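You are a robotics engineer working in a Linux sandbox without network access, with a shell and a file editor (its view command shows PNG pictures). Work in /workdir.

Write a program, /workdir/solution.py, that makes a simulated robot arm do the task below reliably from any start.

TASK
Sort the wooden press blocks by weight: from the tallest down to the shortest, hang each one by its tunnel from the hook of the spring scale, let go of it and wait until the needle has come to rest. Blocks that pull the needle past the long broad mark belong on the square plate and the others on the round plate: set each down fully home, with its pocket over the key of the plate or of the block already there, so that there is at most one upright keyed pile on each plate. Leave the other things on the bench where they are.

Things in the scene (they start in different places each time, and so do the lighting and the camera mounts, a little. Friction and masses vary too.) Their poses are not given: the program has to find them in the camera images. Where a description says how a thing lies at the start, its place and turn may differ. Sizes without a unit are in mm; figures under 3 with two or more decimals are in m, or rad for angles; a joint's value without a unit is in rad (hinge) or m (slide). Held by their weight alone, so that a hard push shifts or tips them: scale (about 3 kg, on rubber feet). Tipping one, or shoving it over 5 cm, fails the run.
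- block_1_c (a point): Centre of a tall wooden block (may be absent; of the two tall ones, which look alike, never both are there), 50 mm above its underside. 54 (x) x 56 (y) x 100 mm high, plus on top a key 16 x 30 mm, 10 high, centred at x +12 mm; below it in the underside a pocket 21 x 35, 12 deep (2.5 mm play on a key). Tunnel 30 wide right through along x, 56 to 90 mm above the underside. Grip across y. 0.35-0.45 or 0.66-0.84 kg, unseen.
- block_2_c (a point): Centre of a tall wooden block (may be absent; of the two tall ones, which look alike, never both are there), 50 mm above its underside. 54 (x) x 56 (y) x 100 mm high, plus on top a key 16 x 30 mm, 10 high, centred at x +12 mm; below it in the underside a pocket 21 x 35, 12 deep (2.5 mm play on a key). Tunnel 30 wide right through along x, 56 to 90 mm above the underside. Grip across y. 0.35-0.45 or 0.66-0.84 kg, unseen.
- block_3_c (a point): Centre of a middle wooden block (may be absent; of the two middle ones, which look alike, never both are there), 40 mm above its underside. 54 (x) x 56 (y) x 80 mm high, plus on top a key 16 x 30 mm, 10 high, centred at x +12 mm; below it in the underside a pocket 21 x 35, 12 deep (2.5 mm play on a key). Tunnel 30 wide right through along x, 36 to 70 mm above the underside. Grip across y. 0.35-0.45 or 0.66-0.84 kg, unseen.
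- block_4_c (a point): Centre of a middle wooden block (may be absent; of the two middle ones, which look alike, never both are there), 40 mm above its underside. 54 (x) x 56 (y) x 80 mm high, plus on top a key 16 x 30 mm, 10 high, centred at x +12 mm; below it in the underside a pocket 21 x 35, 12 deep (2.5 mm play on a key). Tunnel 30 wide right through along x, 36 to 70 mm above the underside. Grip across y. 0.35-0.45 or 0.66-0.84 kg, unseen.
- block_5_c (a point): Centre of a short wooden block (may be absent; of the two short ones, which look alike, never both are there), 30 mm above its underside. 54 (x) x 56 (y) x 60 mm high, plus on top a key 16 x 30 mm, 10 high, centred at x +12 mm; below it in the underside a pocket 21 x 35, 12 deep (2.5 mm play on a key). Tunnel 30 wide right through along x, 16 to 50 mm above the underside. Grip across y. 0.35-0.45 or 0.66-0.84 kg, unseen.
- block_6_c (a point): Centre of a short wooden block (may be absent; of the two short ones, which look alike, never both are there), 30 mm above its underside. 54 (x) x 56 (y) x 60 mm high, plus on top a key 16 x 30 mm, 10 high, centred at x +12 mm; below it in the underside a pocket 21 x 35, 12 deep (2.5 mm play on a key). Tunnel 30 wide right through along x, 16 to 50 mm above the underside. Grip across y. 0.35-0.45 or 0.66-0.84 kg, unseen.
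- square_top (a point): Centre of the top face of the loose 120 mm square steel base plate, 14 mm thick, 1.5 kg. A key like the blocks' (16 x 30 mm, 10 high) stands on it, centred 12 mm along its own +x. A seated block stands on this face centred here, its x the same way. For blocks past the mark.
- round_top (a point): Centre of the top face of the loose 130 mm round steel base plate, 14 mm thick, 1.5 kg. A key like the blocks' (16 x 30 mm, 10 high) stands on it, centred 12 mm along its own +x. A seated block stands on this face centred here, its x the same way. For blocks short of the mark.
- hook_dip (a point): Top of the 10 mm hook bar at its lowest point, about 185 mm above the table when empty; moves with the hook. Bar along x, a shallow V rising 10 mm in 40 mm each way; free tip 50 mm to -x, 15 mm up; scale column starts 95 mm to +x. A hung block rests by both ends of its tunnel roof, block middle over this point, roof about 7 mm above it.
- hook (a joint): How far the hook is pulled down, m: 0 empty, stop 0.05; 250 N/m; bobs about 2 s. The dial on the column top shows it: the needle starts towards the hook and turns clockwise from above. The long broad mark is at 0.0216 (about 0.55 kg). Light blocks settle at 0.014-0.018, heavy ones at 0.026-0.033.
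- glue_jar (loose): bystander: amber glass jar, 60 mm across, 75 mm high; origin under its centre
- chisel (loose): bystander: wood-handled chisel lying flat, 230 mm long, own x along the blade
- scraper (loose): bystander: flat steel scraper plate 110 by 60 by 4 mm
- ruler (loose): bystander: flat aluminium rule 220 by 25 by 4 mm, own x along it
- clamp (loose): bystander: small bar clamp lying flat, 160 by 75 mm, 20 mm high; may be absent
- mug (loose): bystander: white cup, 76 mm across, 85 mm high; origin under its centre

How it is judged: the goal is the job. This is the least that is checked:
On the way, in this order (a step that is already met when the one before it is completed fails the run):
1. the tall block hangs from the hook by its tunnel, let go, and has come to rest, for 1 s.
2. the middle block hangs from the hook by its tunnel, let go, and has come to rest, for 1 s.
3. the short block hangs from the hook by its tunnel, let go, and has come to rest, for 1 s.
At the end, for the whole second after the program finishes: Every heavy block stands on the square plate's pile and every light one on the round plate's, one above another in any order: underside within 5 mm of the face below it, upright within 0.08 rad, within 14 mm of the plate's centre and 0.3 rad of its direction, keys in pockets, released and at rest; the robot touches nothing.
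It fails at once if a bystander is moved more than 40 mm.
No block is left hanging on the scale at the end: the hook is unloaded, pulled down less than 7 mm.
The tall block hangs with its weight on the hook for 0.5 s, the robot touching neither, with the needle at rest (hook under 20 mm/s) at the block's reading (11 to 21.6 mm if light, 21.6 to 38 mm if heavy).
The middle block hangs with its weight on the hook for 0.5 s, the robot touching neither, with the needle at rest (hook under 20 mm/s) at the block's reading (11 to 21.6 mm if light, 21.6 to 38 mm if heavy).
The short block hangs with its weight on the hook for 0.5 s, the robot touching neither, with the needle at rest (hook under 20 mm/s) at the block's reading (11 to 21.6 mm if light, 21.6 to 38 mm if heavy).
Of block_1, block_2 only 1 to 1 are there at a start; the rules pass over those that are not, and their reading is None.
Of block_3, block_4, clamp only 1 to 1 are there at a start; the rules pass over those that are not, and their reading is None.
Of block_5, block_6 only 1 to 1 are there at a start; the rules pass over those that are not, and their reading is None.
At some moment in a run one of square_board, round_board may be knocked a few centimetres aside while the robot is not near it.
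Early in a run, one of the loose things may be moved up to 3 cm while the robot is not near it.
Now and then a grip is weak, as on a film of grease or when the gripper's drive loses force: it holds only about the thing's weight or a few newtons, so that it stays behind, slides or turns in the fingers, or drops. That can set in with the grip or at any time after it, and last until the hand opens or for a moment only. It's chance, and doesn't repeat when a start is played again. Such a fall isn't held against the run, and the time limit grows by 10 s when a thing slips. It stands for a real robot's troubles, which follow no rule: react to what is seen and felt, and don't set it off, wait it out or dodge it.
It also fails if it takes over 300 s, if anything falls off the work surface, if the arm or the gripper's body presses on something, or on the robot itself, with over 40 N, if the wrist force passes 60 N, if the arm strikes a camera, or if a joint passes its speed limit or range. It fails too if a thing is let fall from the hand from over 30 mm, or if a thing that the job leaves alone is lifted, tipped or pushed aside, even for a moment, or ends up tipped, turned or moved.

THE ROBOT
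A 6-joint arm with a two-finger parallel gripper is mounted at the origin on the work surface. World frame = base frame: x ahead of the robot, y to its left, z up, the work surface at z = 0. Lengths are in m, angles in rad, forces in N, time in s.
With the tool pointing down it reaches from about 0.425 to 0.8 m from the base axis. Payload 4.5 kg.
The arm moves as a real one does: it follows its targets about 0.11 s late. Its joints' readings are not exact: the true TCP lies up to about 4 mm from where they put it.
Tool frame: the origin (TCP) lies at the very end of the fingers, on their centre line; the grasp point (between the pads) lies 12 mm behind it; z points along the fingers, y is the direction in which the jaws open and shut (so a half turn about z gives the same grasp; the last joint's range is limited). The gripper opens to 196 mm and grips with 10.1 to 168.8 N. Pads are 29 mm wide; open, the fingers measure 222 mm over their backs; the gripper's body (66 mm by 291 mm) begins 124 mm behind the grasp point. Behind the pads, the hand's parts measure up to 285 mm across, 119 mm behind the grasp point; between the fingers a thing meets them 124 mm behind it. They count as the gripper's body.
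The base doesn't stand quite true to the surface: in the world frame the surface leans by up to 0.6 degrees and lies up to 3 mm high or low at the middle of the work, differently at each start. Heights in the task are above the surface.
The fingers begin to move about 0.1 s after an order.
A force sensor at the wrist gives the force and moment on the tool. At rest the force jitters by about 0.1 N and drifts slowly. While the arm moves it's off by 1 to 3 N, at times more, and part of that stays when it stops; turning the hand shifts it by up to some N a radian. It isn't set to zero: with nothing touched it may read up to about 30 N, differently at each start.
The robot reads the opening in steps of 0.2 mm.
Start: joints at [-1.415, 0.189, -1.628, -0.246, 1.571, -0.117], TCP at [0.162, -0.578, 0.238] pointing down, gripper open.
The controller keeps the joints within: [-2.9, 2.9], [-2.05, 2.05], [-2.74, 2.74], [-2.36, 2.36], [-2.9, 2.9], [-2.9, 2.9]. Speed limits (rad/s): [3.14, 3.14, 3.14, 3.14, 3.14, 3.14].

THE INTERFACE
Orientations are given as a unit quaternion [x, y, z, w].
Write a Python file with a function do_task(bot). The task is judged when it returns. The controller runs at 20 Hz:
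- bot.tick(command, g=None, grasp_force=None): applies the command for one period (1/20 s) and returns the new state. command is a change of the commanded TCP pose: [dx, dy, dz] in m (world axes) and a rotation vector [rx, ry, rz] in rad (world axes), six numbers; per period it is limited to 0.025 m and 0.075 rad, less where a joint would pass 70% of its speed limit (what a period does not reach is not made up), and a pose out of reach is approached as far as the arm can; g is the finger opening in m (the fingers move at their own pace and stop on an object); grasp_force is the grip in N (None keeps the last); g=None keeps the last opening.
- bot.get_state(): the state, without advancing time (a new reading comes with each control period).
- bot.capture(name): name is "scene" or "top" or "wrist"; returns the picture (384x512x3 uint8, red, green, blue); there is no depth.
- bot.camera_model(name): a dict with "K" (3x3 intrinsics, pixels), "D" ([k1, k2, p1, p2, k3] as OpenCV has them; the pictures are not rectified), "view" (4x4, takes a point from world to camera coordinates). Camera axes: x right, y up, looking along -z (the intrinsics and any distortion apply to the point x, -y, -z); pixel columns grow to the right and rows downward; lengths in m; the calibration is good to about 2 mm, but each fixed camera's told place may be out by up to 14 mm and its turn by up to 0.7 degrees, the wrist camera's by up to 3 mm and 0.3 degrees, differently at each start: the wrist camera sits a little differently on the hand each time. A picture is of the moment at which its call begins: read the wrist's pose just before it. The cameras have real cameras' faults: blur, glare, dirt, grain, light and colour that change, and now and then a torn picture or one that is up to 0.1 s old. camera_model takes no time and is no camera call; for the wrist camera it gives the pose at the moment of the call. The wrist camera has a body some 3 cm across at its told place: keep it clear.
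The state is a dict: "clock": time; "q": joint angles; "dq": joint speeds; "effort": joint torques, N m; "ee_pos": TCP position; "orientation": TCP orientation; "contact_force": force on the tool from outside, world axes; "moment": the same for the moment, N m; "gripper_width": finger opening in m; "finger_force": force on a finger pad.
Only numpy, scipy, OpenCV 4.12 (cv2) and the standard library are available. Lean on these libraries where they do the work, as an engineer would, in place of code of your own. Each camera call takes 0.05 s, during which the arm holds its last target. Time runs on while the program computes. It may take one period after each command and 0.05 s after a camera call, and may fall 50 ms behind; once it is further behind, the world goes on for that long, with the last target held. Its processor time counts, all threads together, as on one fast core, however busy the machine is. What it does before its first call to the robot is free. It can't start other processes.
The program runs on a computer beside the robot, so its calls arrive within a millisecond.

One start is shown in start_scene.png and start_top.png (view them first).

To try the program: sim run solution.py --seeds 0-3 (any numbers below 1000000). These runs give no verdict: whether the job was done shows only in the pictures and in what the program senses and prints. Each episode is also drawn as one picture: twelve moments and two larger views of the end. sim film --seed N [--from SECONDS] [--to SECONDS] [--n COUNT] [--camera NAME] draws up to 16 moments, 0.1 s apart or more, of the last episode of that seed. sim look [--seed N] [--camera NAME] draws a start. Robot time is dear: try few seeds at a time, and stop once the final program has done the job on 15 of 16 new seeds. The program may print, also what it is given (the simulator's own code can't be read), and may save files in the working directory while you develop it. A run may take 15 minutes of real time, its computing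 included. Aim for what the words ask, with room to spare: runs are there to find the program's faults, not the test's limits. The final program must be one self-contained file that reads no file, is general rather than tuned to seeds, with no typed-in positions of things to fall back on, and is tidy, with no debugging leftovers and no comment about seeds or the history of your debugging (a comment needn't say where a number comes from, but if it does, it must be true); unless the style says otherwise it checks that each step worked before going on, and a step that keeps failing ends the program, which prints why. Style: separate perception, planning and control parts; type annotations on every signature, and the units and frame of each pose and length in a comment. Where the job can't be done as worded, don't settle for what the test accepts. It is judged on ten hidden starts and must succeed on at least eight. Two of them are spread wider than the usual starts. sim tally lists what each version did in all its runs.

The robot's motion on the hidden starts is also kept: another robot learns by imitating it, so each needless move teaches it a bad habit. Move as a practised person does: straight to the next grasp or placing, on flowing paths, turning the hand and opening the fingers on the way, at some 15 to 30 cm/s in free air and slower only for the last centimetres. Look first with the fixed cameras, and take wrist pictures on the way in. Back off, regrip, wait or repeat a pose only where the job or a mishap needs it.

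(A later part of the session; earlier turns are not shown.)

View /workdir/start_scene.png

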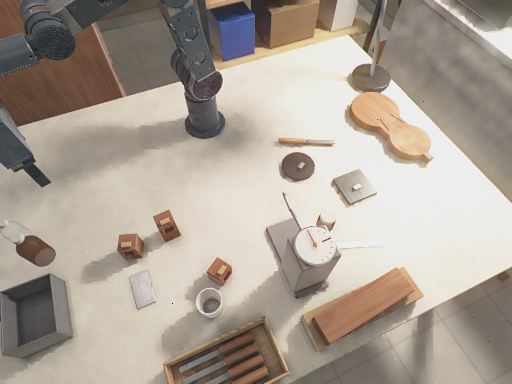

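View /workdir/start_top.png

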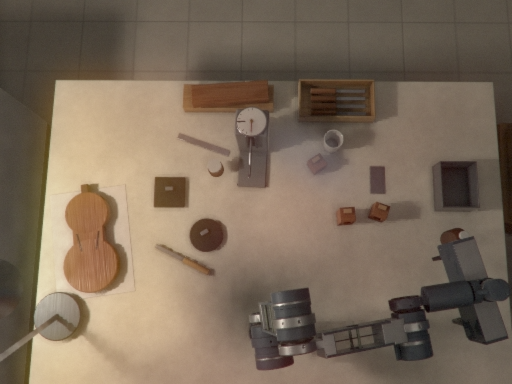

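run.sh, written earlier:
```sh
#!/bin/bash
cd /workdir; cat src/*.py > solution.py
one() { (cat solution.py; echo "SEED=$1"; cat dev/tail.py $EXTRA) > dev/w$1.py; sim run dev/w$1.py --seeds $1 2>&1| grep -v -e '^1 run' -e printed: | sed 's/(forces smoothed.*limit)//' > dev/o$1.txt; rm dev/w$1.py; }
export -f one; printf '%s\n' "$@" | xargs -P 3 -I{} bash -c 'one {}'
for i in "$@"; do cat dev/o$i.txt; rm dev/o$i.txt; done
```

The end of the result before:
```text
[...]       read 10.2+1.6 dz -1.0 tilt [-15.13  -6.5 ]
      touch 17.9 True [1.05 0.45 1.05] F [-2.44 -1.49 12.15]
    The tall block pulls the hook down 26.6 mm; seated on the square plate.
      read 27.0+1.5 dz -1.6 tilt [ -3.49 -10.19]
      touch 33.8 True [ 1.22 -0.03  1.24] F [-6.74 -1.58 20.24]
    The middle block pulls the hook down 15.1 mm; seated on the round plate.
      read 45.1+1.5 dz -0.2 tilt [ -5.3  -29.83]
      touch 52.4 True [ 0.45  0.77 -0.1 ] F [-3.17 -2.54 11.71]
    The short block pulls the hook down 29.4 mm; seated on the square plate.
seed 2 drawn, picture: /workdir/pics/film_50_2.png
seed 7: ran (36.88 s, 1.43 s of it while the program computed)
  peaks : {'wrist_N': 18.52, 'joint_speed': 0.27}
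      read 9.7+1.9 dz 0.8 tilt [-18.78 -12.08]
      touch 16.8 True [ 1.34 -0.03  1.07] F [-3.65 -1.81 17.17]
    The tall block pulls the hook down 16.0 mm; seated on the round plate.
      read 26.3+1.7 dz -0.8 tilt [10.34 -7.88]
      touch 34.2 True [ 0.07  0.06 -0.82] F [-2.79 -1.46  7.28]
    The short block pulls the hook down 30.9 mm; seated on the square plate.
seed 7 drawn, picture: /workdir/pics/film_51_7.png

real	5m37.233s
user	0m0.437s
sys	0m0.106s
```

```bash
cd /workdir; python3 dev/tk.py 5 22.8 23.9; python3 dev/ev.py 5 22.8 24.2; python3 dev/tk.py 16 13.7 14.6;  python3 dev/ev.py 16 13.6 15; echo 18; python3 dev/ev.py 18 11.5 14; python3 dev/ev.py 16 5.5 11 | grep -v ' H '; cp pics/a.png pics/b.png; python3 dev/ev.py 16 35 49 | grep -e middle -e round; python3 dev/ev.py 16 45.5 48.5 >/dev/null
```

View /workdir/pics/b.png

View /workdir/pics/a.png

```text
22.82  450.6 -409.3   42.7 v  3 F  -0.4  -1.0  -0.1 w79.2 f0
22.87  450.6 -409.3   42.7 v  1 F  -0.4  -1.1  -0.0 w70.3 f0
22.92  450.6 -409.4   42.7 v  1 F  -0.4  -0.9   0.0 w59.9 f0
22.97  450.6 -409.4   42.6 v  1 F  -1.9  -1.6   1.8 w55.8 f40
23.02  450.6 -409.4   42.7 v  0 F  -0.7  -1.5   1.2 w55.8 f40
23.07  450.6 -409.4   42.7 v  1 F  -0.7  -1.6   1.3 w55.8 f40
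23.17  450.6 -409.4   42.7 v  1 F  -0.7  -2.2   2.2 w55.9 f25
23.22  450.6 -409.4   42.7 v  0 F  -0.7  -2.0   2.1 w55.9 f22
23.32  450.2 -408.9   42.6 v  7 F   0.1  -2.5  -2.9 w55.9 f22
23.37  449.4 -408.1   43.6 v 29 F  -0.8  -2.4  -4.1 w55.9 f22
23.42  449.2 -407.8   46.7 v 63 F  -0.2  -1.7  -3.2 w55.9 f22
23.47  449.5 -407.9   51.4 v 94 F  -0.2   1.0  -3.4 w55.9 f22
23.57  450.7 -409.0   62.6 v113 F  -1.9   0.5   5.3 w55.9 f22
23.62  451.5 -409.9   61.6 v 31 F  -1.2  -1.3   1.6 w55.9 f22
23.67  451.0 -409.5   60.4 v 26 F  -0.2  -2.5  -1.6 w55.9 f22
23.72  450.7 -409.0   60.7 v 13 F  -1.5  -0.9  -0.7 w60.7 f0
23.77  450.7 -409.0   61.3 v 12 F  -0.7  -1.2  -0.3 w69.7 f0
23.82  450.8 -409.1   61.7 v  9 F  -0.4  -1.5  -0.3 w78.5 f0
23.87  450.9 -409.1   62.0 v  5 F  -0.5  -1.5  -0.2 w82.2 f0
23.07 middle H v  0     0.0    -0.6   47.5 y-0.002 t   -2    1 s0.74 sd 0.7 0.6 1.2 =>     0.0    -0.6   47.5 y-0.002 0 8ms
23.22 middle H v  0    -0.1    -0.6   47.5 y-0.002 t   -1    1 s0.74 sd 0.7 0.6 1.2 =>    -0.0    -0.6   47.5 y-0.002 1 8ms
23.47 middle H v  0     0.4    -0.3   56.9 y-0.005 t   -3   -1 s0.67 sd 0.7 0.7 1.3 =>    -0.0    -0.6   47.5 y-0.002 0 8ms
23.97 middle   v 12   449.5  -409.2   -4.1 y 0.034 t    8    2 s0.72 sd 0.7 0.7 1.4 =>   449.5  -409.2   -4.1 y 0.034 0 11ms
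13.73  574.8   72.8  140.1 v  2 F   1.1   0.5   0.3 w59.9 f0
13.78  574.8   72.9  140.1 v  1 F   1.1   1.5   0.2 w55.9 f40
13.83  574.8   72.9  140.1 v  2 F   1.2   1.3   0.1 w55.9 f40
13.88  574.8   72.9  140.1 v  1 F   1.1   1.3   0.1 w55.9 f40
13.98  574.8   72.9  140.1 v  0 F   1.0  -0.1   0.1 w55.9 f28
14.03  574.8   72.9  140.1 v  0 F   1.4   0.4  -0.2 w55.9 f23
14.13  574.7   72.9  140.5 v  4 F   2.8   0.2  -1.9 w55.9 f23
14.18  574.4   72.9  142.1 v 32 F   2.7   1.3  -3.4 w55.9 f23
14.23  574.2   73.0  145.3 v 64 F   2.4   1.2  -2.5 w55.9 f23
14.28  574.2   73.1  149.7 v 87 F   0.6   0.1  -4.5 w55.9 f23
14.38  574.6   73.4  159.7 v101 F   1.1   1.6  -4.8 w55.8 f40
14.43  574.4   73.6  164.1 v 87 F   2.9   1.0  -6.8 w55.8 f40
14.48  573.6   73.7  168.7 v 93 F   1.6   1.2  -6.3 w55.8 f40
14.53  572.3   73.7  172.8 v 86 F   3.4   1.6  -7.6 w55.8 f40
13.88 tall   H v  0     1.0    -0.8   64.9 y-0.001 t   -2    4 s0.69 sd 0.7 0.6 1.2 =>     1.0    -0.8   64.9 y-0.001 0 24ms
14.03 tall   H v  0     1.0     0.3   64.9 y-0.001 t   -1  -10 s0.64 sd 0.7 0.6 1.2 =>     1.0    -0.2   64.9 y-0.001 1 8ms
14.28 tall   H v  0     1.2     0.3   65.8 y 0.001 t   -1   -9 s0.69 sd 0.7 0.6 1.2 =>     1.1    -0.1   65.2 y-0.000 1 10ms
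14.53 tall   H v  0     1.0     0.0   68.5 y-0.002 t   -1   -6 s0.74 sd 0.7 0.6 1.2 =>     1.0    -0.0   66.0 y-0.001 1 8ms
14.78 tall   H v  0     1.0    -0.1   68.3 y-0.001 t    0   -5 s0.72 sd 0.7 0.6 1.2 =>     1.0    -0.1   66.5 y-0.001 1 8ms
18
12.33 tall   H v  0     0.5    -0.3   65.8 y 0.008 t   -1   -3 s0.55 sd 0.7 0.7 1.4 =>     0.5    -0.3   65.8 y 0.008 0 28ms
12.48 tall   H v  0     0.6     1.2   66.7 y 0.008 t   -4  -19 s0.58 sd 0.7 0.7 1.3 =>     0.5     0.4   66.2 y 0.008 1 8ms
12.73 tall   H v  0     0.7     1.0   66.5 y 0.010 t   -5  -17 s0.59 sd 0.7 0.6 1.3 =>     0.6     0.6   66.3 y 0.009 1 8ms
12.98 tall   H v  0     0.8     0.8   74.3 y 0.007 t  -12  -12 s0.65 sd 0.7 0.7 1.3 =>     0.6     0.6   66.3 y 0.009 0 11ms
 6.33 scale    v257 MISS =>   575.5    43.7   -0.2 y-0.059 0 24ms
 6.63 scale    v256 MISS =>   575.5    43.7   -0.2 y-0.059 0 31ms
 6.93 scale    v257 MISS =>   575.5    43.7   -0.2 y-0.059 0 24ms
 7.23 scale    v253 MISS =>   575.5    43.7   -0.2 y-0.059 0 36ms
 7.38 scale    v136 MISS =>   575.5    43.7   -0.2 y-0.059 0 28ms
 7.88 scale    v  4 MISS =>   575.5    43.7   -0.2 y-0.059 0 36ms
 7.93 scale    v  4 MISS =>   575.5    43.7   -0.2 y-0.059 0 32ms
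 7.98 scale    v  4 MISS =>   575.5    43.7   -0.2 y-0.059 0 28ms
 8.03 scale    v  4 MISS =>   575.5    43.7   -0.2 y-0.059 0 32ms
 8.33 scale    v  4   573.2    73.9   -0.7 y-0.065 t   -4    2 s0.65 sd 0.7 0.6 1.1 =>   573.2    73.9   -0.7 y-0.065 0 31ms
 8.53 scale    v160   574.3    73.5   -0.9 y-0.064 t   -3    0 s0.62 sd 1.0 1.0 1.1 =>   573.5    74.0   -0.8 y-0.065 1 8ms
 8.68 scale    v 77   571.8    68.2   -0.7 y-0.059 t   -2   16 s0.54 sd 0.7 0.8 1.0 =>   573.6    74.0   -0.8 y-0.065 0 8ms
 9.18 scale    v  3   573.2    73.7   -0.8 y-0.062 t   -0   -1 s0.63 sd 0.7 0.6 1.1 =>   573.4    73.8   -0.8 y-0.064 1 8ms
 9.33 scale    v  3   573.3    73.6   -0.9 y-0.061 t    1   -1 s0.64 sd 0.6 0.6 1.1 =>   573.4    73.8   -0.8 y-0.063 1 8ms
 9.58 scale    v 65   572.0    73.7   -1.0 y-0.062 t    7   -1 s0.63 sd 0.8 0.6 1.1 =>   573.2    73.8   -0.9 y-0.063 1 8ms
 9.83 scale    v 82   574.2    73.4   -0.5 y-0.061 t    8   -0 s0.64 sd 0.9 0.6 1.1 =>   573.3    73.7   -0.8 y-0.063 1 12ms
10.08 scale    v 85   577.7    73.1   -0.5 y-0.062 t  -11    3 s0.68 sd 0.9 0.6 1.1 =>   573.8    73.6   -0.7 y-0.063 1 12ms
10.33 scale    v 84   577.2    73.5    0.1 y-0.067 t    1    2 s0.62 sd 0.9 0.6 0.9 =>   574.5    73.5   -0.5 y-0.063 1 36ms
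35.63 middle   v 13   464.0   192.6   18.2 y 0.241 t   42   26 s0.86 sd 2.5 1.9 1.4 =>   464.0   192.6   18.2 y 0.241 0 4ms
35.88 middle   v144   464.6   192.7   17.8 y 0.243 t   36   27 s0.84 sd 1.7 2.1 1.8 =>   464.5   192.7   18.0 y 0.242 1 7ms
36.13 middle   v156   467.9   194.5   19.2 y 0.248 t    3    7 s0.79 sd 2.0 2.5 2.3 =>   465.6   193.1   18.1 y 0.244 1 8ms
46.93 middle   v 93 MISS =>   536.2   133.6   19.1 y-0.044 0 20ms
47.23 middle   v188 MISS =>   536.2   133.6   19.1 y-0.044 0 16ms
47.38 middle   v126 MISS =>   536.2   133.6   19.1 y-0.044 0 20ms
47.88 middle   v  6 MISS =>   536.2   133.6   19.1 y-0.044 0 22ms
47.93 middle   v  6 MISS =>   536.2   133.6   19.1 y-0.044 0 27ms
47.98 middle   v  6 MISS =>   536.2   133.6   19.1 y-0.044 0 27ms
48.03 middle   v  6 MISS =>   536.2   133.6   19.1 y-0.044 0 27ms
48.33 middle   v  1 MISS =>   536.2   133.6   19.1 y-0.044 0 28ms
48.48 middle   v 61 MISS =>   536.2   133.6   19.1 y-0.044 0 24ms
48.63 middle   v 73 MISS =>   536.2   133.6   19.1 y-0.044 0 20ms
```

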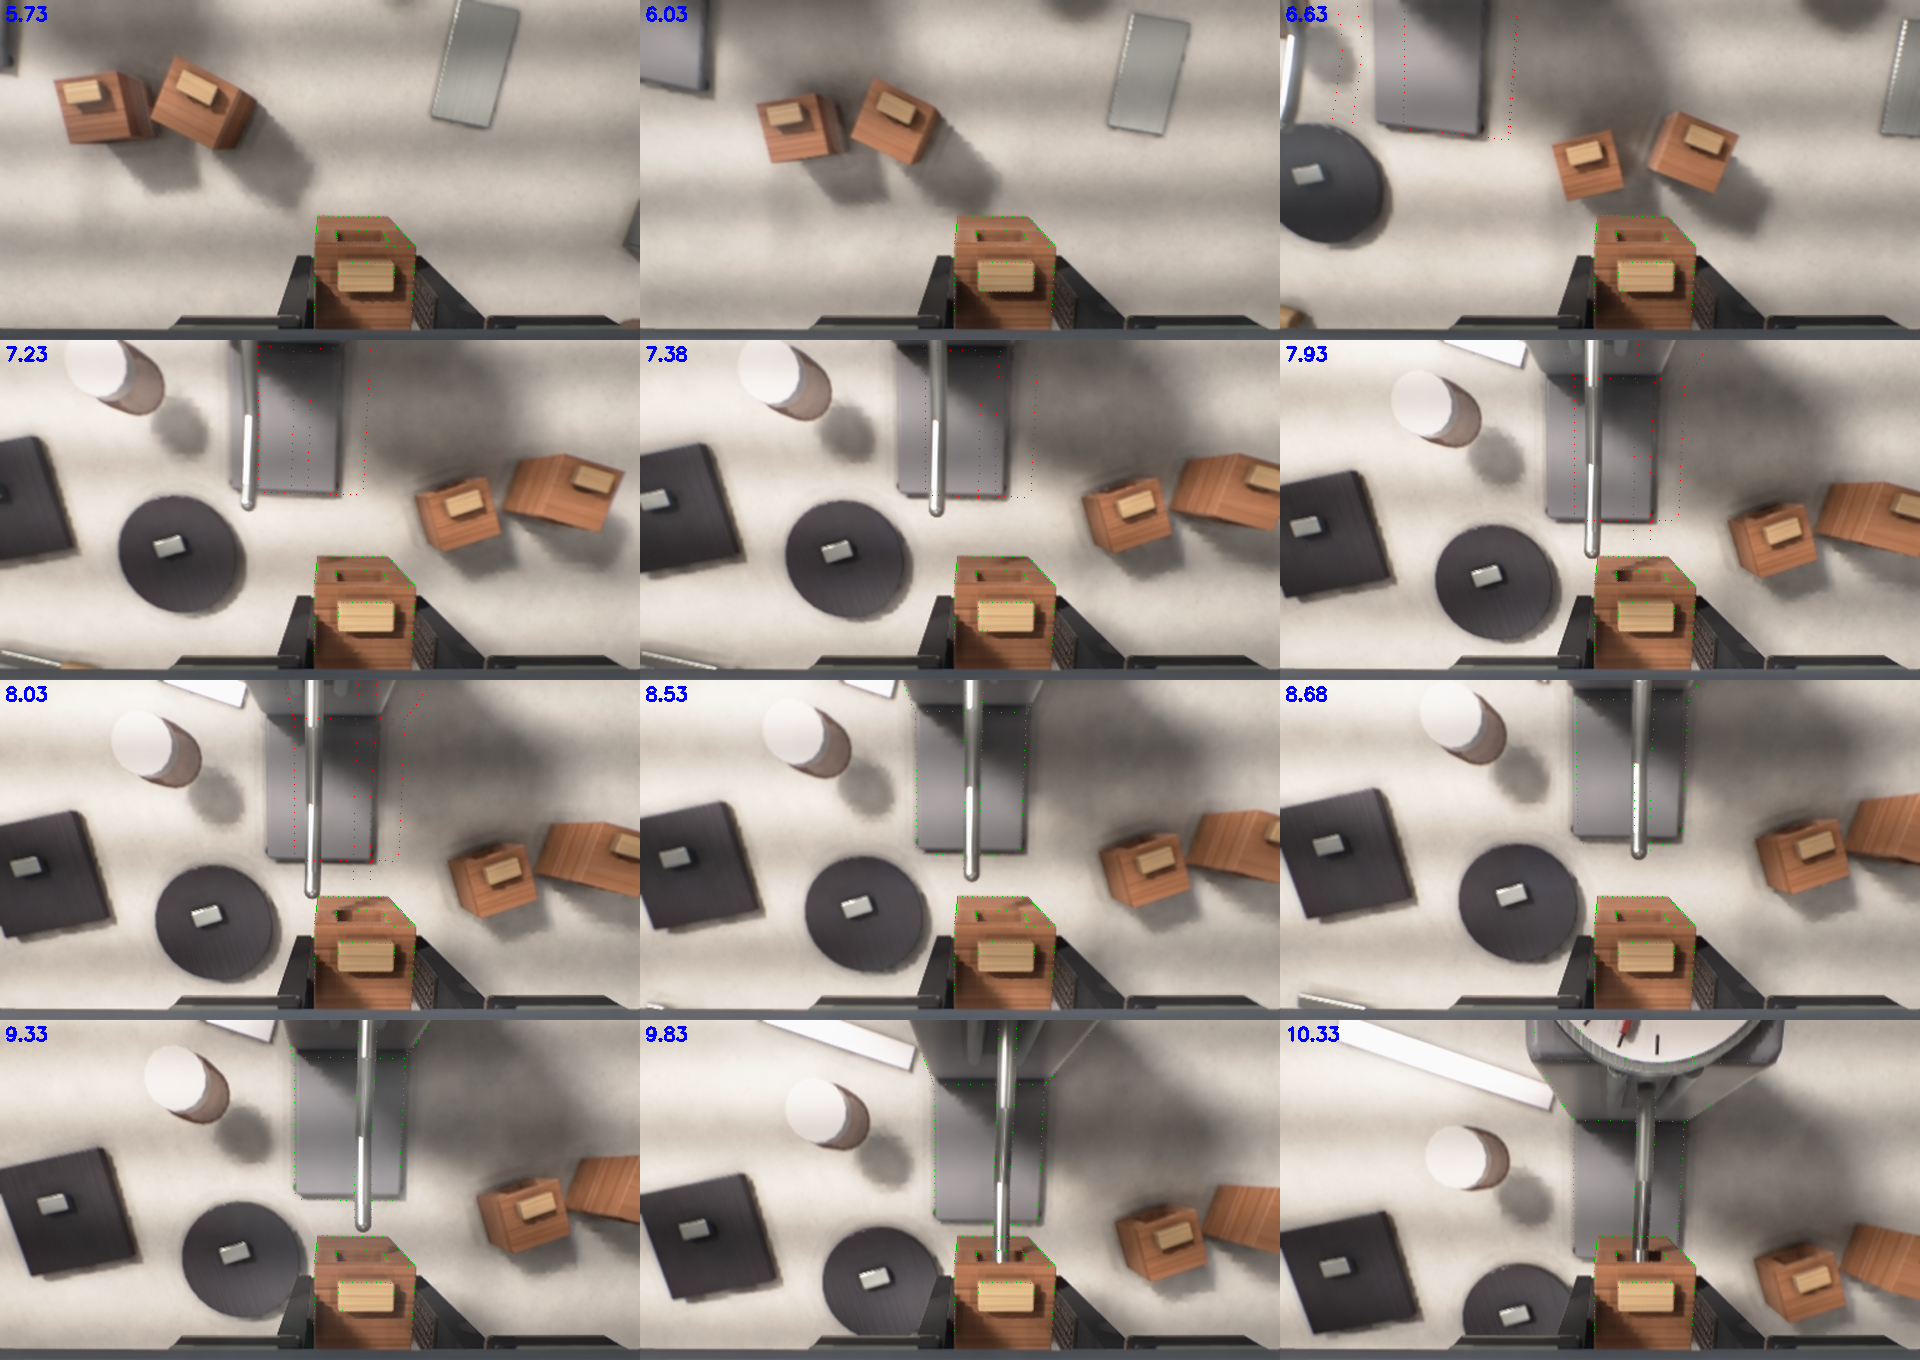

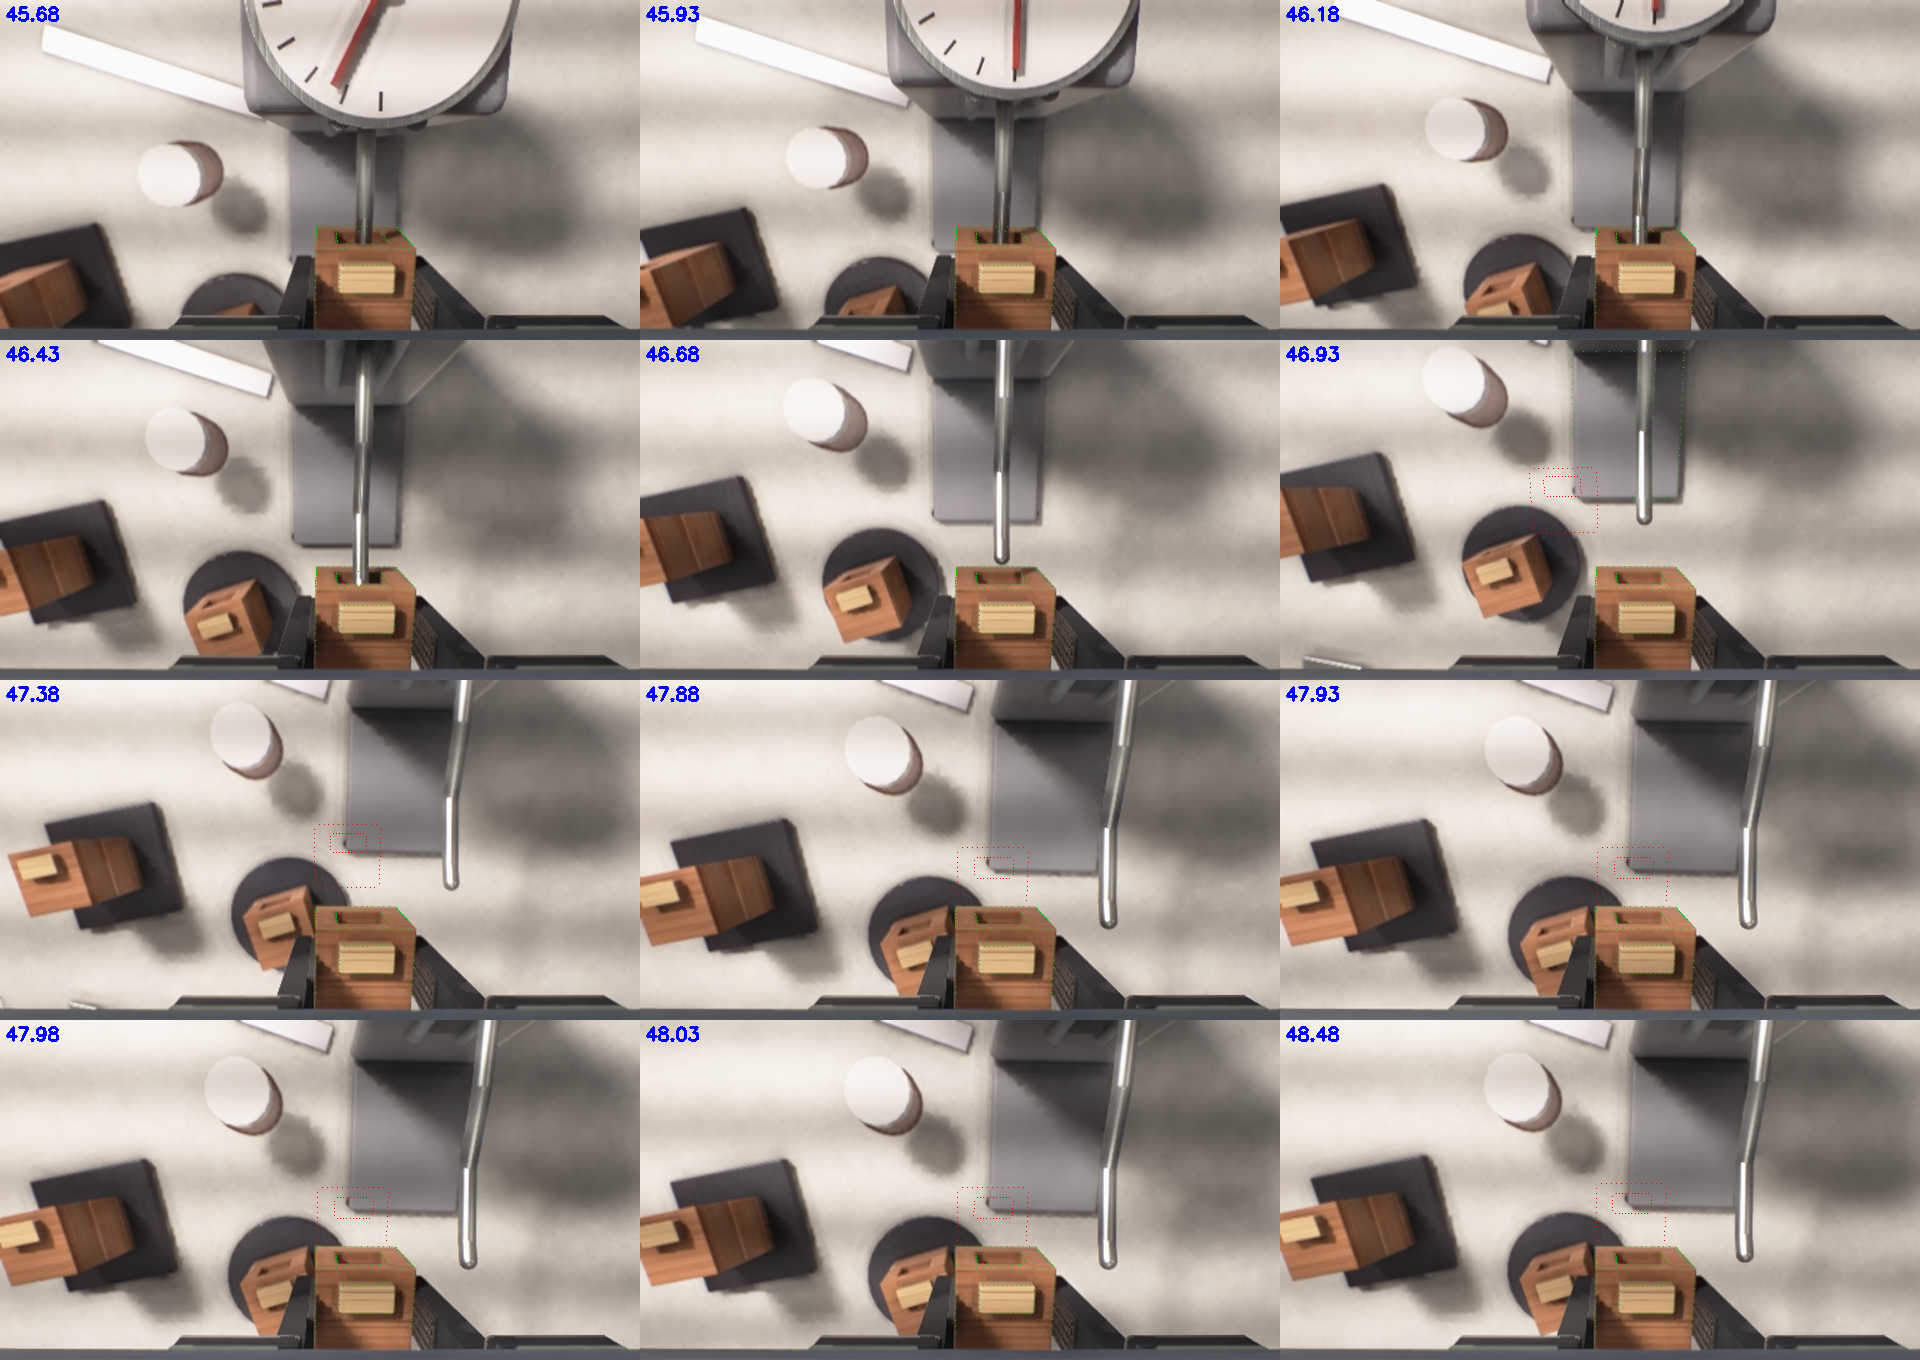

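```bash
cd /workdir; python3 dev/tk.py 18 12.7 13.3; PYTHONPATH=dev python3 - <<'E'
from ed import sub
sub('src/b_match.py',('    rough = search(view, shape, guesses, reach','\n\ndef turned'),'''    rough = search(view, shape, guesses, reach, screens)
    if not rough:
        return Match(guesses[0], np.diag(freedom ** 2), 0.0)
    slid = distance(rough[0][1], guesses[0])
    if slid > 0.015:  # the shape looks different from there
        rough = search(view, shape, [rough[0][1]], 0.4 * slid, screens) or rough
    return refine(view, shape, rough[0][1], freedom, screens)
''')
sub('src/c_survey.py',('def read_needle','    angles, radii'),'''def find_dial(view: View, scale: Pose) -> Match:
    """The dial of a scale that stands at about a pose (world frame); its origin is on the bench below its centre."""
    return locate(view, DIAL, [squared(scale) @ make_pose(DIAL_CENTRE[0] * X)], 0.03, ROUND, boxes())


def read_needle(view: View, scale: Pose) -> float | None:
    """The hook travel (m) that the needle shows on a scale (world frame), or None if no needle stands out."""
    dial = find_dial(view, scale)
''','''def wooden_spots(view''','''def plan_view(view: View, grid: Array) -> Array:
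    """The log colours that a view shows at the points of a level grid (m, world frame)."""
    return np.log(np.maximum(view.sample(view.project(grid)), 0) + 15)


def bare_radius(view: View, grid: Array) -> Array:
    """How far (m) each point of a grid on the bench (m, world frame) is from the nearest edge that a view shows."""
    slopes = [ndimage.gaussian_gradient_magnitude(layer, 1.3) for layer in cv2.split(plan_view(view, grid))]
    return ndimage.distance_transform_edt(np.max(slopes, 0) < 0.035, grid[1, 0, 0] - grid[0, 0, 0])


def wooden_spots(view''','''    plan = np.log(np.maximum(view.sample(view.project(grid)), 0) + 15)
''','''    plan = plan_view(view, grid)
''')
sub('src/d_world.py',('        self.scale_as_told =','        self.plates:'),'''        matches = find_scale(list(told.values()))
        self.scale = Thing(SCALE, consensus(matches).pose, STEADY)
        eyes.shifts = {name: (self.scale.pose - match.pose)[:3, 3] for name, match in zip(told, matches)}
        self.first_views = views = [eyes.corrected(name, view) for name, view in told.items()]
''',('    def align_cameras','    def waiting'),'''    def align_cameras(self, view: View) -> None:
        """Shift the fixed cameras so that a view (world frame) shows the dial where the wrist camera found it."""
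        dial = find_dial(view, self.scale.pose)
        if dial.score > CLEARLY_SEEN:
            error = transform(self.scale.pose, DIAL_CENTRE) - transform(dial.pose, DIAL_CENTRE[2] * Z)
            self.eyes.shifts = {name: shift + error for name, shift in self.eyes.shifts.items()}

''',('    def search_reach','    def judge_height'),'''    def search_reach(self, thing: Thing) -> float:
        """How far (m) from its pose to look for a thing, without taking one block for another."""
        if thing.freedom is LOOSE:
            return 0.025
        if thing is self.scale or thing in self.bystanders:
            return 0.05
        rivals = [block for block in self.blocks.values() if block is not thing and block in self.exposed()]
        apart = [distance(block.pose, thing.pose) for block in rivals if thing in self.blocks.values()]
        return float(np.clip(0.55 * min(apart, default=1.0), 0.045, 0.09))

    def recheck(self, thing: Thing, view: View, reach: float, hand: Boxes) -> None:
        """Follow a thing if a view past the hand (world frame) clearly shows it moved by up to reach (m)."""
        screens = joined([hand, self.solids(thing)])
        there = locate(view, thing.shape, [thing.pose], 0.012, FLAT, screens)
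        if there.score > CLEARLY_SEEN:
            return
        match = locate(view, thing.shape, thing.other_turns(), reach, FLAT, screens)
        if match.score > max(there.score + 0.1, SEEN if thing is self.scale else 0.68):
            thing.reset(match.pose, thing.freedom)
            self.restack(thing)

''',('    def bare_spots','    def find_fallen'),'''    def bare_spots(self) -> Array:
        """Points (m, world frame) on bench that was bare in both pictures of the survey, and is in a new one."""
        grid = bench_grid(0.005, self.scale.pose[2, 3])
        before = np.min([bare_radius(view, grid) for view in self.first_views], 0)
        now = np.max([bare_radius(self.eyes.fixed(name), grid) for name in self.eyes.shifts], 0)
        bare = (before > 0.06) & (now > 0.07) & in_work_area(grid, 0.7)
        return grid[::4, ::4][bare[::4, ::4]]

''',('''            if gripped:
''','            match = wider if'),'''            wider = locate(view, self.shape, self.other_turns(), reach, self.freedom, screens)
''','''        gripped = self.freedom is GRIPPED
        match = locate(view, self.shape, [self.pose] + [self.anchor] * gripped, 0.008''','''        guesses = [self.pose, self.anchor] if self.freedom is GRIPPED else [self.pose]
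        match = locate(view, self.shape, guesses, 0.008''','''    def add(self''','''    def other_turns(self) -> list[Pose]:
        """Guesses (the frame of its pose) at how the thing may have turned: about the jaws if held, else on the spot."""
        if self.freedom is GRIPPED:
            return [make_pose(turn=k * 0.08 * Y) @ self.anchor for k in range(-3, 4)]
        return turned(self.pose, [0] if self.freedom is ROUND else np.arange(-3, 4) * 0.3 * self.freedom[5])

    def add(self''')
sub('src/f_control.py',('        if self.held_width is not None and','    def learn_sag'),'''        if self.held_width is not None:
            self.feel_grip(before["finger_force"])

    def feel_grip(self, force_before: float) -> None:
        """Raise if the fingers have closed on nothing, or if their force has given way since last period's (N)."""
        if self.state["gripper_width"] < self.held_width - 0.008:
            self.held_width = None
            self.halt()
            raise Lost("the block slipped out of the fingers")
        if self.firm and max(force_before, self.state["finger_force"]) < 0.7 * GRIP_FORCE:
            self.firm = False
            raise Sliding("the grip gave way")

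''','''while they hold a block
''','''while they hold a block
        self.firm = True  # whether the present grip has kept its force so far
''','''        self.held_width = width
''','''        self.held_width, self.firm = width, True
''','"""The block is moving in the fingers."""','"""The block is moving in the fingers, or they are losing their force."""')
sub('src/g_task.py','''            reach = 0.025 if thing.freedom is LOOSE or thing is self.bench.scale else self.bench.search_reach(thing)
''','','self.arm.velocity, reach, in_front','self.arm.velocity, self.bench.search_reach(thing), in_front',
'''    def confirm(self''','''    def hand_solids(self) -> Boxes:
        """The room that the hand takes now (world frame)."""
        return hand_boxes(self.arm.state["gripper_width"]).placed(self.arm.pose)

    def all_views(self) -> list[View]:
        """A view (world frame) from each camera, with the arm at rest."""
        self.arm.settle()
        view, hand = self.eyes.wrist()
        return [self.eyes.fixed("scene"), self.eyes.fixed("top"), view._replace(camera=hand @ view.camera)]

    def look_around(self, thing: Thing) -> None:
        """Search widely, with all cameras, for a thing that is not where it was."""
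        for view in self.all_views():
            self.bench.recheck(thing, view, 0.14, self.hand_solids())

    def confirm(self''',
'self.bench.recheck(scale, self.eyes.fixed("scene", 3))','self.look_around(scale)','self.bench.recheck(top, self.eyes.fixed("scene", 3))','self.look_around(top)',
'bench.align_cameras()','bench.align_cameras(self.eyes.fixed("scene"))',
'''                bench.recheck(unchecked.pop(), scene)
''','''                thing = unchecked.pop()
                bench.recheck(thing, scene, bench.search_reach(thing), self.hand_solids())
''','(middle[0] - sag) * Z','0.7 * (middle[0] - sag) * Z',
'''        spots = self.bench.bare_spots() + self.bench.scale.pose[2, 3] * Z
''','''        spots = self.bench.bare_spots()
''',
('            self.arm.settle()\n            view, hand = self.eyes.wrist()\n            views','            if match:\n                block.reset'),'''            match = bench.find_fallen(block, self.all_views(), self.hand_solids())
''',
'''        self.travel(lambda: path()[0], self.block)
        if self.untouched''','''        self.travel(lambda: path()[0], self.block)
        scale, first = self.bench.scale, self.untouched and self.block is self.bench.blocks["tall"]
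        if first and not scale.sightings:
            self.bench.recheck(scale, self.eyes.fixed("scene"), 0.05, self.hand_solids())
        if self.untouched''','''        self.arm.follow(lambda: path()[1:], limit=12.0)
''','''        if first:  # the block tells how high the bench lies
            scale.reset(nudged(scale.pose, (self.block.pose - scale.pose)[2, 3] * Z), STEADY)
        self.arm.follow(lambda: path()[1:], limit=12.0)
''','''                if not self.is_seated():
                    raise''','''                if not ((self.block.sightings or self.confirm(self.block)) and self.is_seated()):
                    raise''',
('    def save_sliding_block','    def back_off'),'''    def save_sliding_block(self) -> None:
        """Give a sliding block to what is next to it to bear, to be gripped anew.

        In free air a block that has slid once is carried on as it now sits, and one that keeps sliding is set down.
        """
        self.slides += 1
        pose = self.arm.pose @ self.held.pose
        ground = self.bench.ground(pose[:3, 3] + 0.02 * Z, self.block)
        if self.in_line_with_hook() and (np.linalg.inv(self.bench.scale.pose) @ pose)[0, 3] > HOOK_TIP - 0.025:
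            self.arm.halt()
            self.arm.follow(lambda: self.hand_path(self.to_hook())[-2:-1])
            self.lower_onto_hook()
        elif np.linalg.norm((pose - self.taken_from)[:2, 3]) < 0.012:
            self.arm.halt()
            self.set_down(self.taken_from)
        elif pose[2, 3] - ground[2] > 0.06 and self.slides > 2:
            self.park()

''','''        self.empty_force = np.zeros(3)''','''        self.taken_from = self.block.pose  # where it rested before the latest grip, world frame
        self.slides = 0  # how often it has been seen or felt to slide in that grip
        self.empty_force = np.zeros(3)''','''        path = self.hand_path(self.to_block())
        self.untouched''','''        self.taken_from, self.slides = self.block.pose, 0
        path = self.hand_path(self.to_block())
        self.untouched''')
sub('dev/t_survey.py',"sc {[round(float(m.score),2) for m in b.scale_as_told.values()]} ","","j.eyes.corrected('scene',b.first_views['scene'])","b.first_views[0]")
E
cat > dev/x_drop.py <<'E'
# development only: lets the block go once in mid-carry to exercise the recovery
import random
_rng=random.Random(SEED);_which=_rng.choice([1,1,2,2,3,4]);_delay=_rng.uniform(.9,2.0) if _which%2 else _rng.uniform(1.3,3.2);_st=dict(n=0,t=None,g=1)
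_tick=_Rec.tick
def _t(s,c,g=None,f=None):
    now=s.b.get_state()['clock']
    if g<.05<=_st['g']:
        _st['n']+=1
        if _st['n']==_which: _st['t']=now+.4+_delay;print('  DROP at %.1f'%_st['t'],_which)
    _st['g']=g
    if _st['t'] and 0<=now-_st['t']<.4 and g<.05:
        st=_tick(s,c,.0585,f);st=dict(st);st['finger_force']=40.;return st
    return _tick(s,c,g,f)
_Rec.tick=_t
E
rm data/r_*; dev/run.sh 16; EXTRA=dev/x_drop.py dev/run.sh 9 10 15 17 20 21
```

```text
12.73  480.9  -96.3  150.5 v 83 F   0.1  -2.3  -4.4 w55.8 f40
12.83  481.3  -96.0  160.0 v 95 F   2.1  -2.6  -4.1 w55.8 f40
12.88  480.9  -95.8  164.2 v 83 F   2.4  -3.7  -4.4 w55.8 f40
12.93  479.8  -95.2  168.3 v 87 F   1.3  -0.8  -5.5 w55.8 f40
12.98  478.1  -94.7  172.1 v 83 F   3.5  -1.9  -4.6 w55.8 f40
13.08  472.3  -93.8  176.6 v 73 F  -6.6   0.2  -2.5 w55.8 f40
13.13  473.7  -94.1  175.5 v 34 F  -0.4  -1.4  -6.2 w55.8 f40
13.18  475.5  -94.5  174.0 v 49 F   1.9  -2.3  -8.3 w55.8 f40
13.23  476.6  -94.6  173.9 v 23 F   0.7  -1.4  -8.3 w55.8 f40
13.28  477.8  -94.7  175.2 v 35 F   0.0  -1.3  -7.3 w55.8 f40
seed 16: ran (51.39 s, 1.69 s of it while the program computed)
  peaks : {'wrist_N': 10.72, 'joint_speed': 0.45}
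      stopped to confirm 8.0 True
      read 10.8+1.8 dz -2.7 tilt [ 7.29 33.93]
      touch 18.7 True [ 0.16  0.01 -0.64] F [-1.58  0.43  9.77]
    The tall block pulls the hook down 32.0 mm; seated on the square plate.
      read 28.1+1.4 dz -0.6 tilt [ 7.07 14.91]
      grip 29.5 [ 0.17  0.   -0.98] [-8.92  0.   46.18] 0.056 0.084
      touch 34.6 True [ 0.6  -0.18  2.54] F [-2.03  0.65  5.87]
    The middle block pulls the hook down 14.3 mm; seated on the round plate.
      read 42.5+1.4 dz 0.5 tilt [ 7.45 23.81]
      touch 48.9 True [ 0.16  0.01 -2.81] F [-4.36 -0.91  8.13]
    The short block pulls the hook down 15.7 mm; seated on the round plate.
seed 16 drawn, picture: /workdir/pics/film_52_16.png
seed 9: ran (24.82 s, 2.52 s of it while the program computed)
  peaks : {'wrist_N': 9.97, 'joint_speed': 0.38}
      read 10.3+2.0 dz -1.8 tilt [17.72 37.97]
      DROP at 15.5 2
    16.0 s, tall block: the grip gave way.
    16.1 s, tall block: the block slipped out of the fingers.
      found 18.0 False [364.51 317.26  29.25] [0.   1.   0.02]
      grip 18.0 [ 0.   -0.77 -0.64] [ 0.    0.81 42.29] 0.054 0.082
    Stopped: there is no clear way for the hand.
seed 9 drawn, picture: /workdir/pics/film_53_9.png
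seed 10: ran (19.38 s, 2.68 s of it while the program computed)
  peaks : {'wrist_N': 6.23, 'joint_speed': 0.52}
      read 9.0+1.4 dz -0.7 tilt [ -1.59 -13.86]
      grip 10.4 [ 0.17  0.   -0.98] [ 2.08  0.   66.18] 0.056 0.084
    11.3 s, tall block: the grip gave way.
      grip 12.5 [ 0.17  0.   -0.98] [ 2.08  0.   66.18] 0.056 0.084
      DROP at 14.2 3
    14.7 s, tall block: the grip gave way.
    14.8 s, tall block: the block slipped out of the fingers.
      found 16.5 False [ 519.52 -113.22   35.05] [1.   0.   0.04]
    Stopped: the hand has no room to grip the block.
      WEAK 11.3 11.7 8
seed 10 drawn, picture: /workdir/pics/film_55_10.png
seed 15: ran (32.85 s, 6.0 s of it while the program computed)
  peaks : {'wrist_N': 10.47, 'joint_speed': 0.59}
      DROP at 5.9 1
    6.5 s, tall block: the grip gave way.
    6.6 s, tall block: the block slipped out of the fingers.
      found 8.3 False [ 424.54 -162.84   25.29] [ 0.03 -1.    0.01]
      grip 8.3 [-0.    0.77 -0.64] [ 0.   -0.81 42.29] 0.054 0.082
      stopped to confirm 11.5 False
    11.9 s, tall block: the block is not where it was seen.
      found 14.7 False [ 424.88 -161.87   29.17] [-0.05  1.    0.  ]
      grip 14.7 [ 0.   -0.77 -0.64] [ 0.    0.81 42.29] 0.054 0.082
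      stopped to confirm 17.9 False
    18.4 s, tall block: the block is not where it was seen.
      found 21.1 False [ 424.37 -161.67   26.04] [-0.05  1.    0.01]
      grip 21.1 [ 0.   -0.77 -0.64] [ 0.    0.81 42.29] 0.054 0.082
      stopped to confirm 24.3 False
    24.8 s, tall block: the block is not where it was seen.
      found 27.5 False [ 425.11 -161.05   28.46] [ 0.05 -1.   -0.01]
      grip 27.5 [-0.    0.77 -0.64] [ 0.   -0.81 42.29] 0.054 0.082
      stopped to confirm 30.9 False
    31.4 s, tall block: the block is not where it was seen.
    Stopped: 6 tries with the tall block failed, the last because the block is not where it was seen.
seed 15 drawn, picture: /workdir/pics/film_54_15.png
seed 17: ran (82.07 s, 1.27 s of it while the program computed)
  peaks : {'wrist_N': 7.56, 'joint_speed': 0.55}
      grip 1.6 [-0.17 -0.   -0.98] [-2.08  0.   66.18] 0.056 0.084
      read 10.3+1.4 dz 1.9 tilt [ -9.8  -10.58]
      touch 18.3 True [0.05 0.26 2.59] F [-3.28 -5.33 10.6 ]
    The tall block pulls the hook down 15.1 mm; seated on the round plate.
      DROP at 24.5 3
    24.7 s, middle block: the block slid in the fingers.
    25.1 s, middle block: the grip gave way.
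    25.2 s, middle block: the block slipped out of the fingers.
      found 25.5 False [386.04 -76.15   0.46] [0. 0. 1.]
      read 31.3+4.7 dz -1.4 tilt [ -19.45 -152.78]
      touch 42.6 True [ 0.31  0.38 -1.38] F [-1.96  0.34  9.31]
    The middle block pulls the hook down 14.3 mm; seated on the round plate.
    56.6 s, short block: the block was not seen hanging at rest.
      found 56.7 True [516.25 -66.1  128.61] [0. 0. 1.]
    61.4 s, short block: the block was not seen hanging at rest.
      found 61.5 True [516.25 -66.1  128.61] [0. 0. 1.]
    66.2 s, short block: the block was not seen hanging at rest.
      found 66.3 True [516.25 -66.1  128.61] [0. 0. 1.]
    71.0 s, short block: the block was not seen hanging at rest.
      found 71.1 True [516.25 -66.1  128.61] [0. 0. 1.]
    75.8 s, short block: the block was not seen hanging at rest.
      found 75.9 True [516.25 -66.1  128.61] [0. 0. 1.]
    80.6 s, short block: the block was not seen hanging at rest.
    Stopped: 6 tries with the short block failed, the last because the block was not seen hanging at rest.
seed 17 drawn, picture: /workdir/pics/film_56_17.png
seed 20: stopped at 48.25 s: the force at the wrist passed 60 N (48.25 s, 1.35 s of it while the program computed)
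  peaks : {'wrist_N': 68.42, 'joint_speed': 0.38}
      read 9.5+2.8 dz -1.0 tilt [ -8.39 -43.  ]
      touch 17.9 True [0.51 0.13 0.54] F [-4.81  1.3  12.75]
    The tall block pulls the hook down 27.4 mm; seated on the square plate.
      read 27.1+2.6 dz -1.0 tilt [-14.69 -58.66]
      DROP at 33.0 4
    33.5 s, middle block: the grip gave way.
    33.6 s, middle block: the block slipped out of the fingers.
      found 34.0 False [369.84 223.91  -3.02] [0. 0. 1.]
      touch 40.5 True [0.71 0.38 0.16] F [-0.46 -0.88  7.58]
    The middle block pulls the hook down 14.6 mm; seated on the round plate.
    46.4 s, short block: the grip gave way.
      touch 47.2 False [-0.39  0.12 -9.98] F [0.33 0.17 0.07]
    47.2 s, short block: the block met nothing to stand on.
    47.4 s, short block: the block slid in the fingers.
      touch 48.1 True [ 0.36 -0.63 -3.62] F [-0.07 -0.45  6.97]
      WEAK 32.0 48.1 36
seed 20 drawn, picture: /workdir/pics/film_57_20.png
seed 21: ran (27.83 s, 5.28 s of it while the program computed)
  peaks : {'wrist_N': 8.84, 'joint_speed': 0.62}
      DROP at 6.7 1
    6.9 s, tall block: the block slid in the fingers.
    7.2 s, tall block: the grip gave way.
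    7.3 s, tall block: the block slipped out of the fingers.
      found 9.1 False [452.51  29.81  34.2 ] [0.01 1.   0.02]
      grip 9.1 [ 0.   -0.64 -0.77] [ 0.    2.29 40.81] 0.054 0.082
      stopped to confirm 12.3 False
    12.8 s, tall block: the block is not where it was seen.
      found 15.6 False [451.39  29.53  32.52] [-0.02  1.   -0.01]
      grip 15.6 [ 0.   -0.64 -0.77] [ 0.    2.29 40.81] 0.054 0.082
      stopped to confirm 19.0 False
    19.5 s, tall block: the block is not where it was seen.
      found 22.3 False [451.94  30.07  31.8 ] [-0.    1.    0.01]
      grip 22.3 [ 0.   -0.64 -0.77] [ 0.    2.29 40.81] 0.054 0.082
      stopped to confirm 25.9 False
    26.3 s, tall block: the block is not where it was seen.
    Stopped: 6 tries with the tall block failed, the last because the block is not where it was seen.
seed 21 drawn, picture: /workdir/pics/film_58_21.png
```

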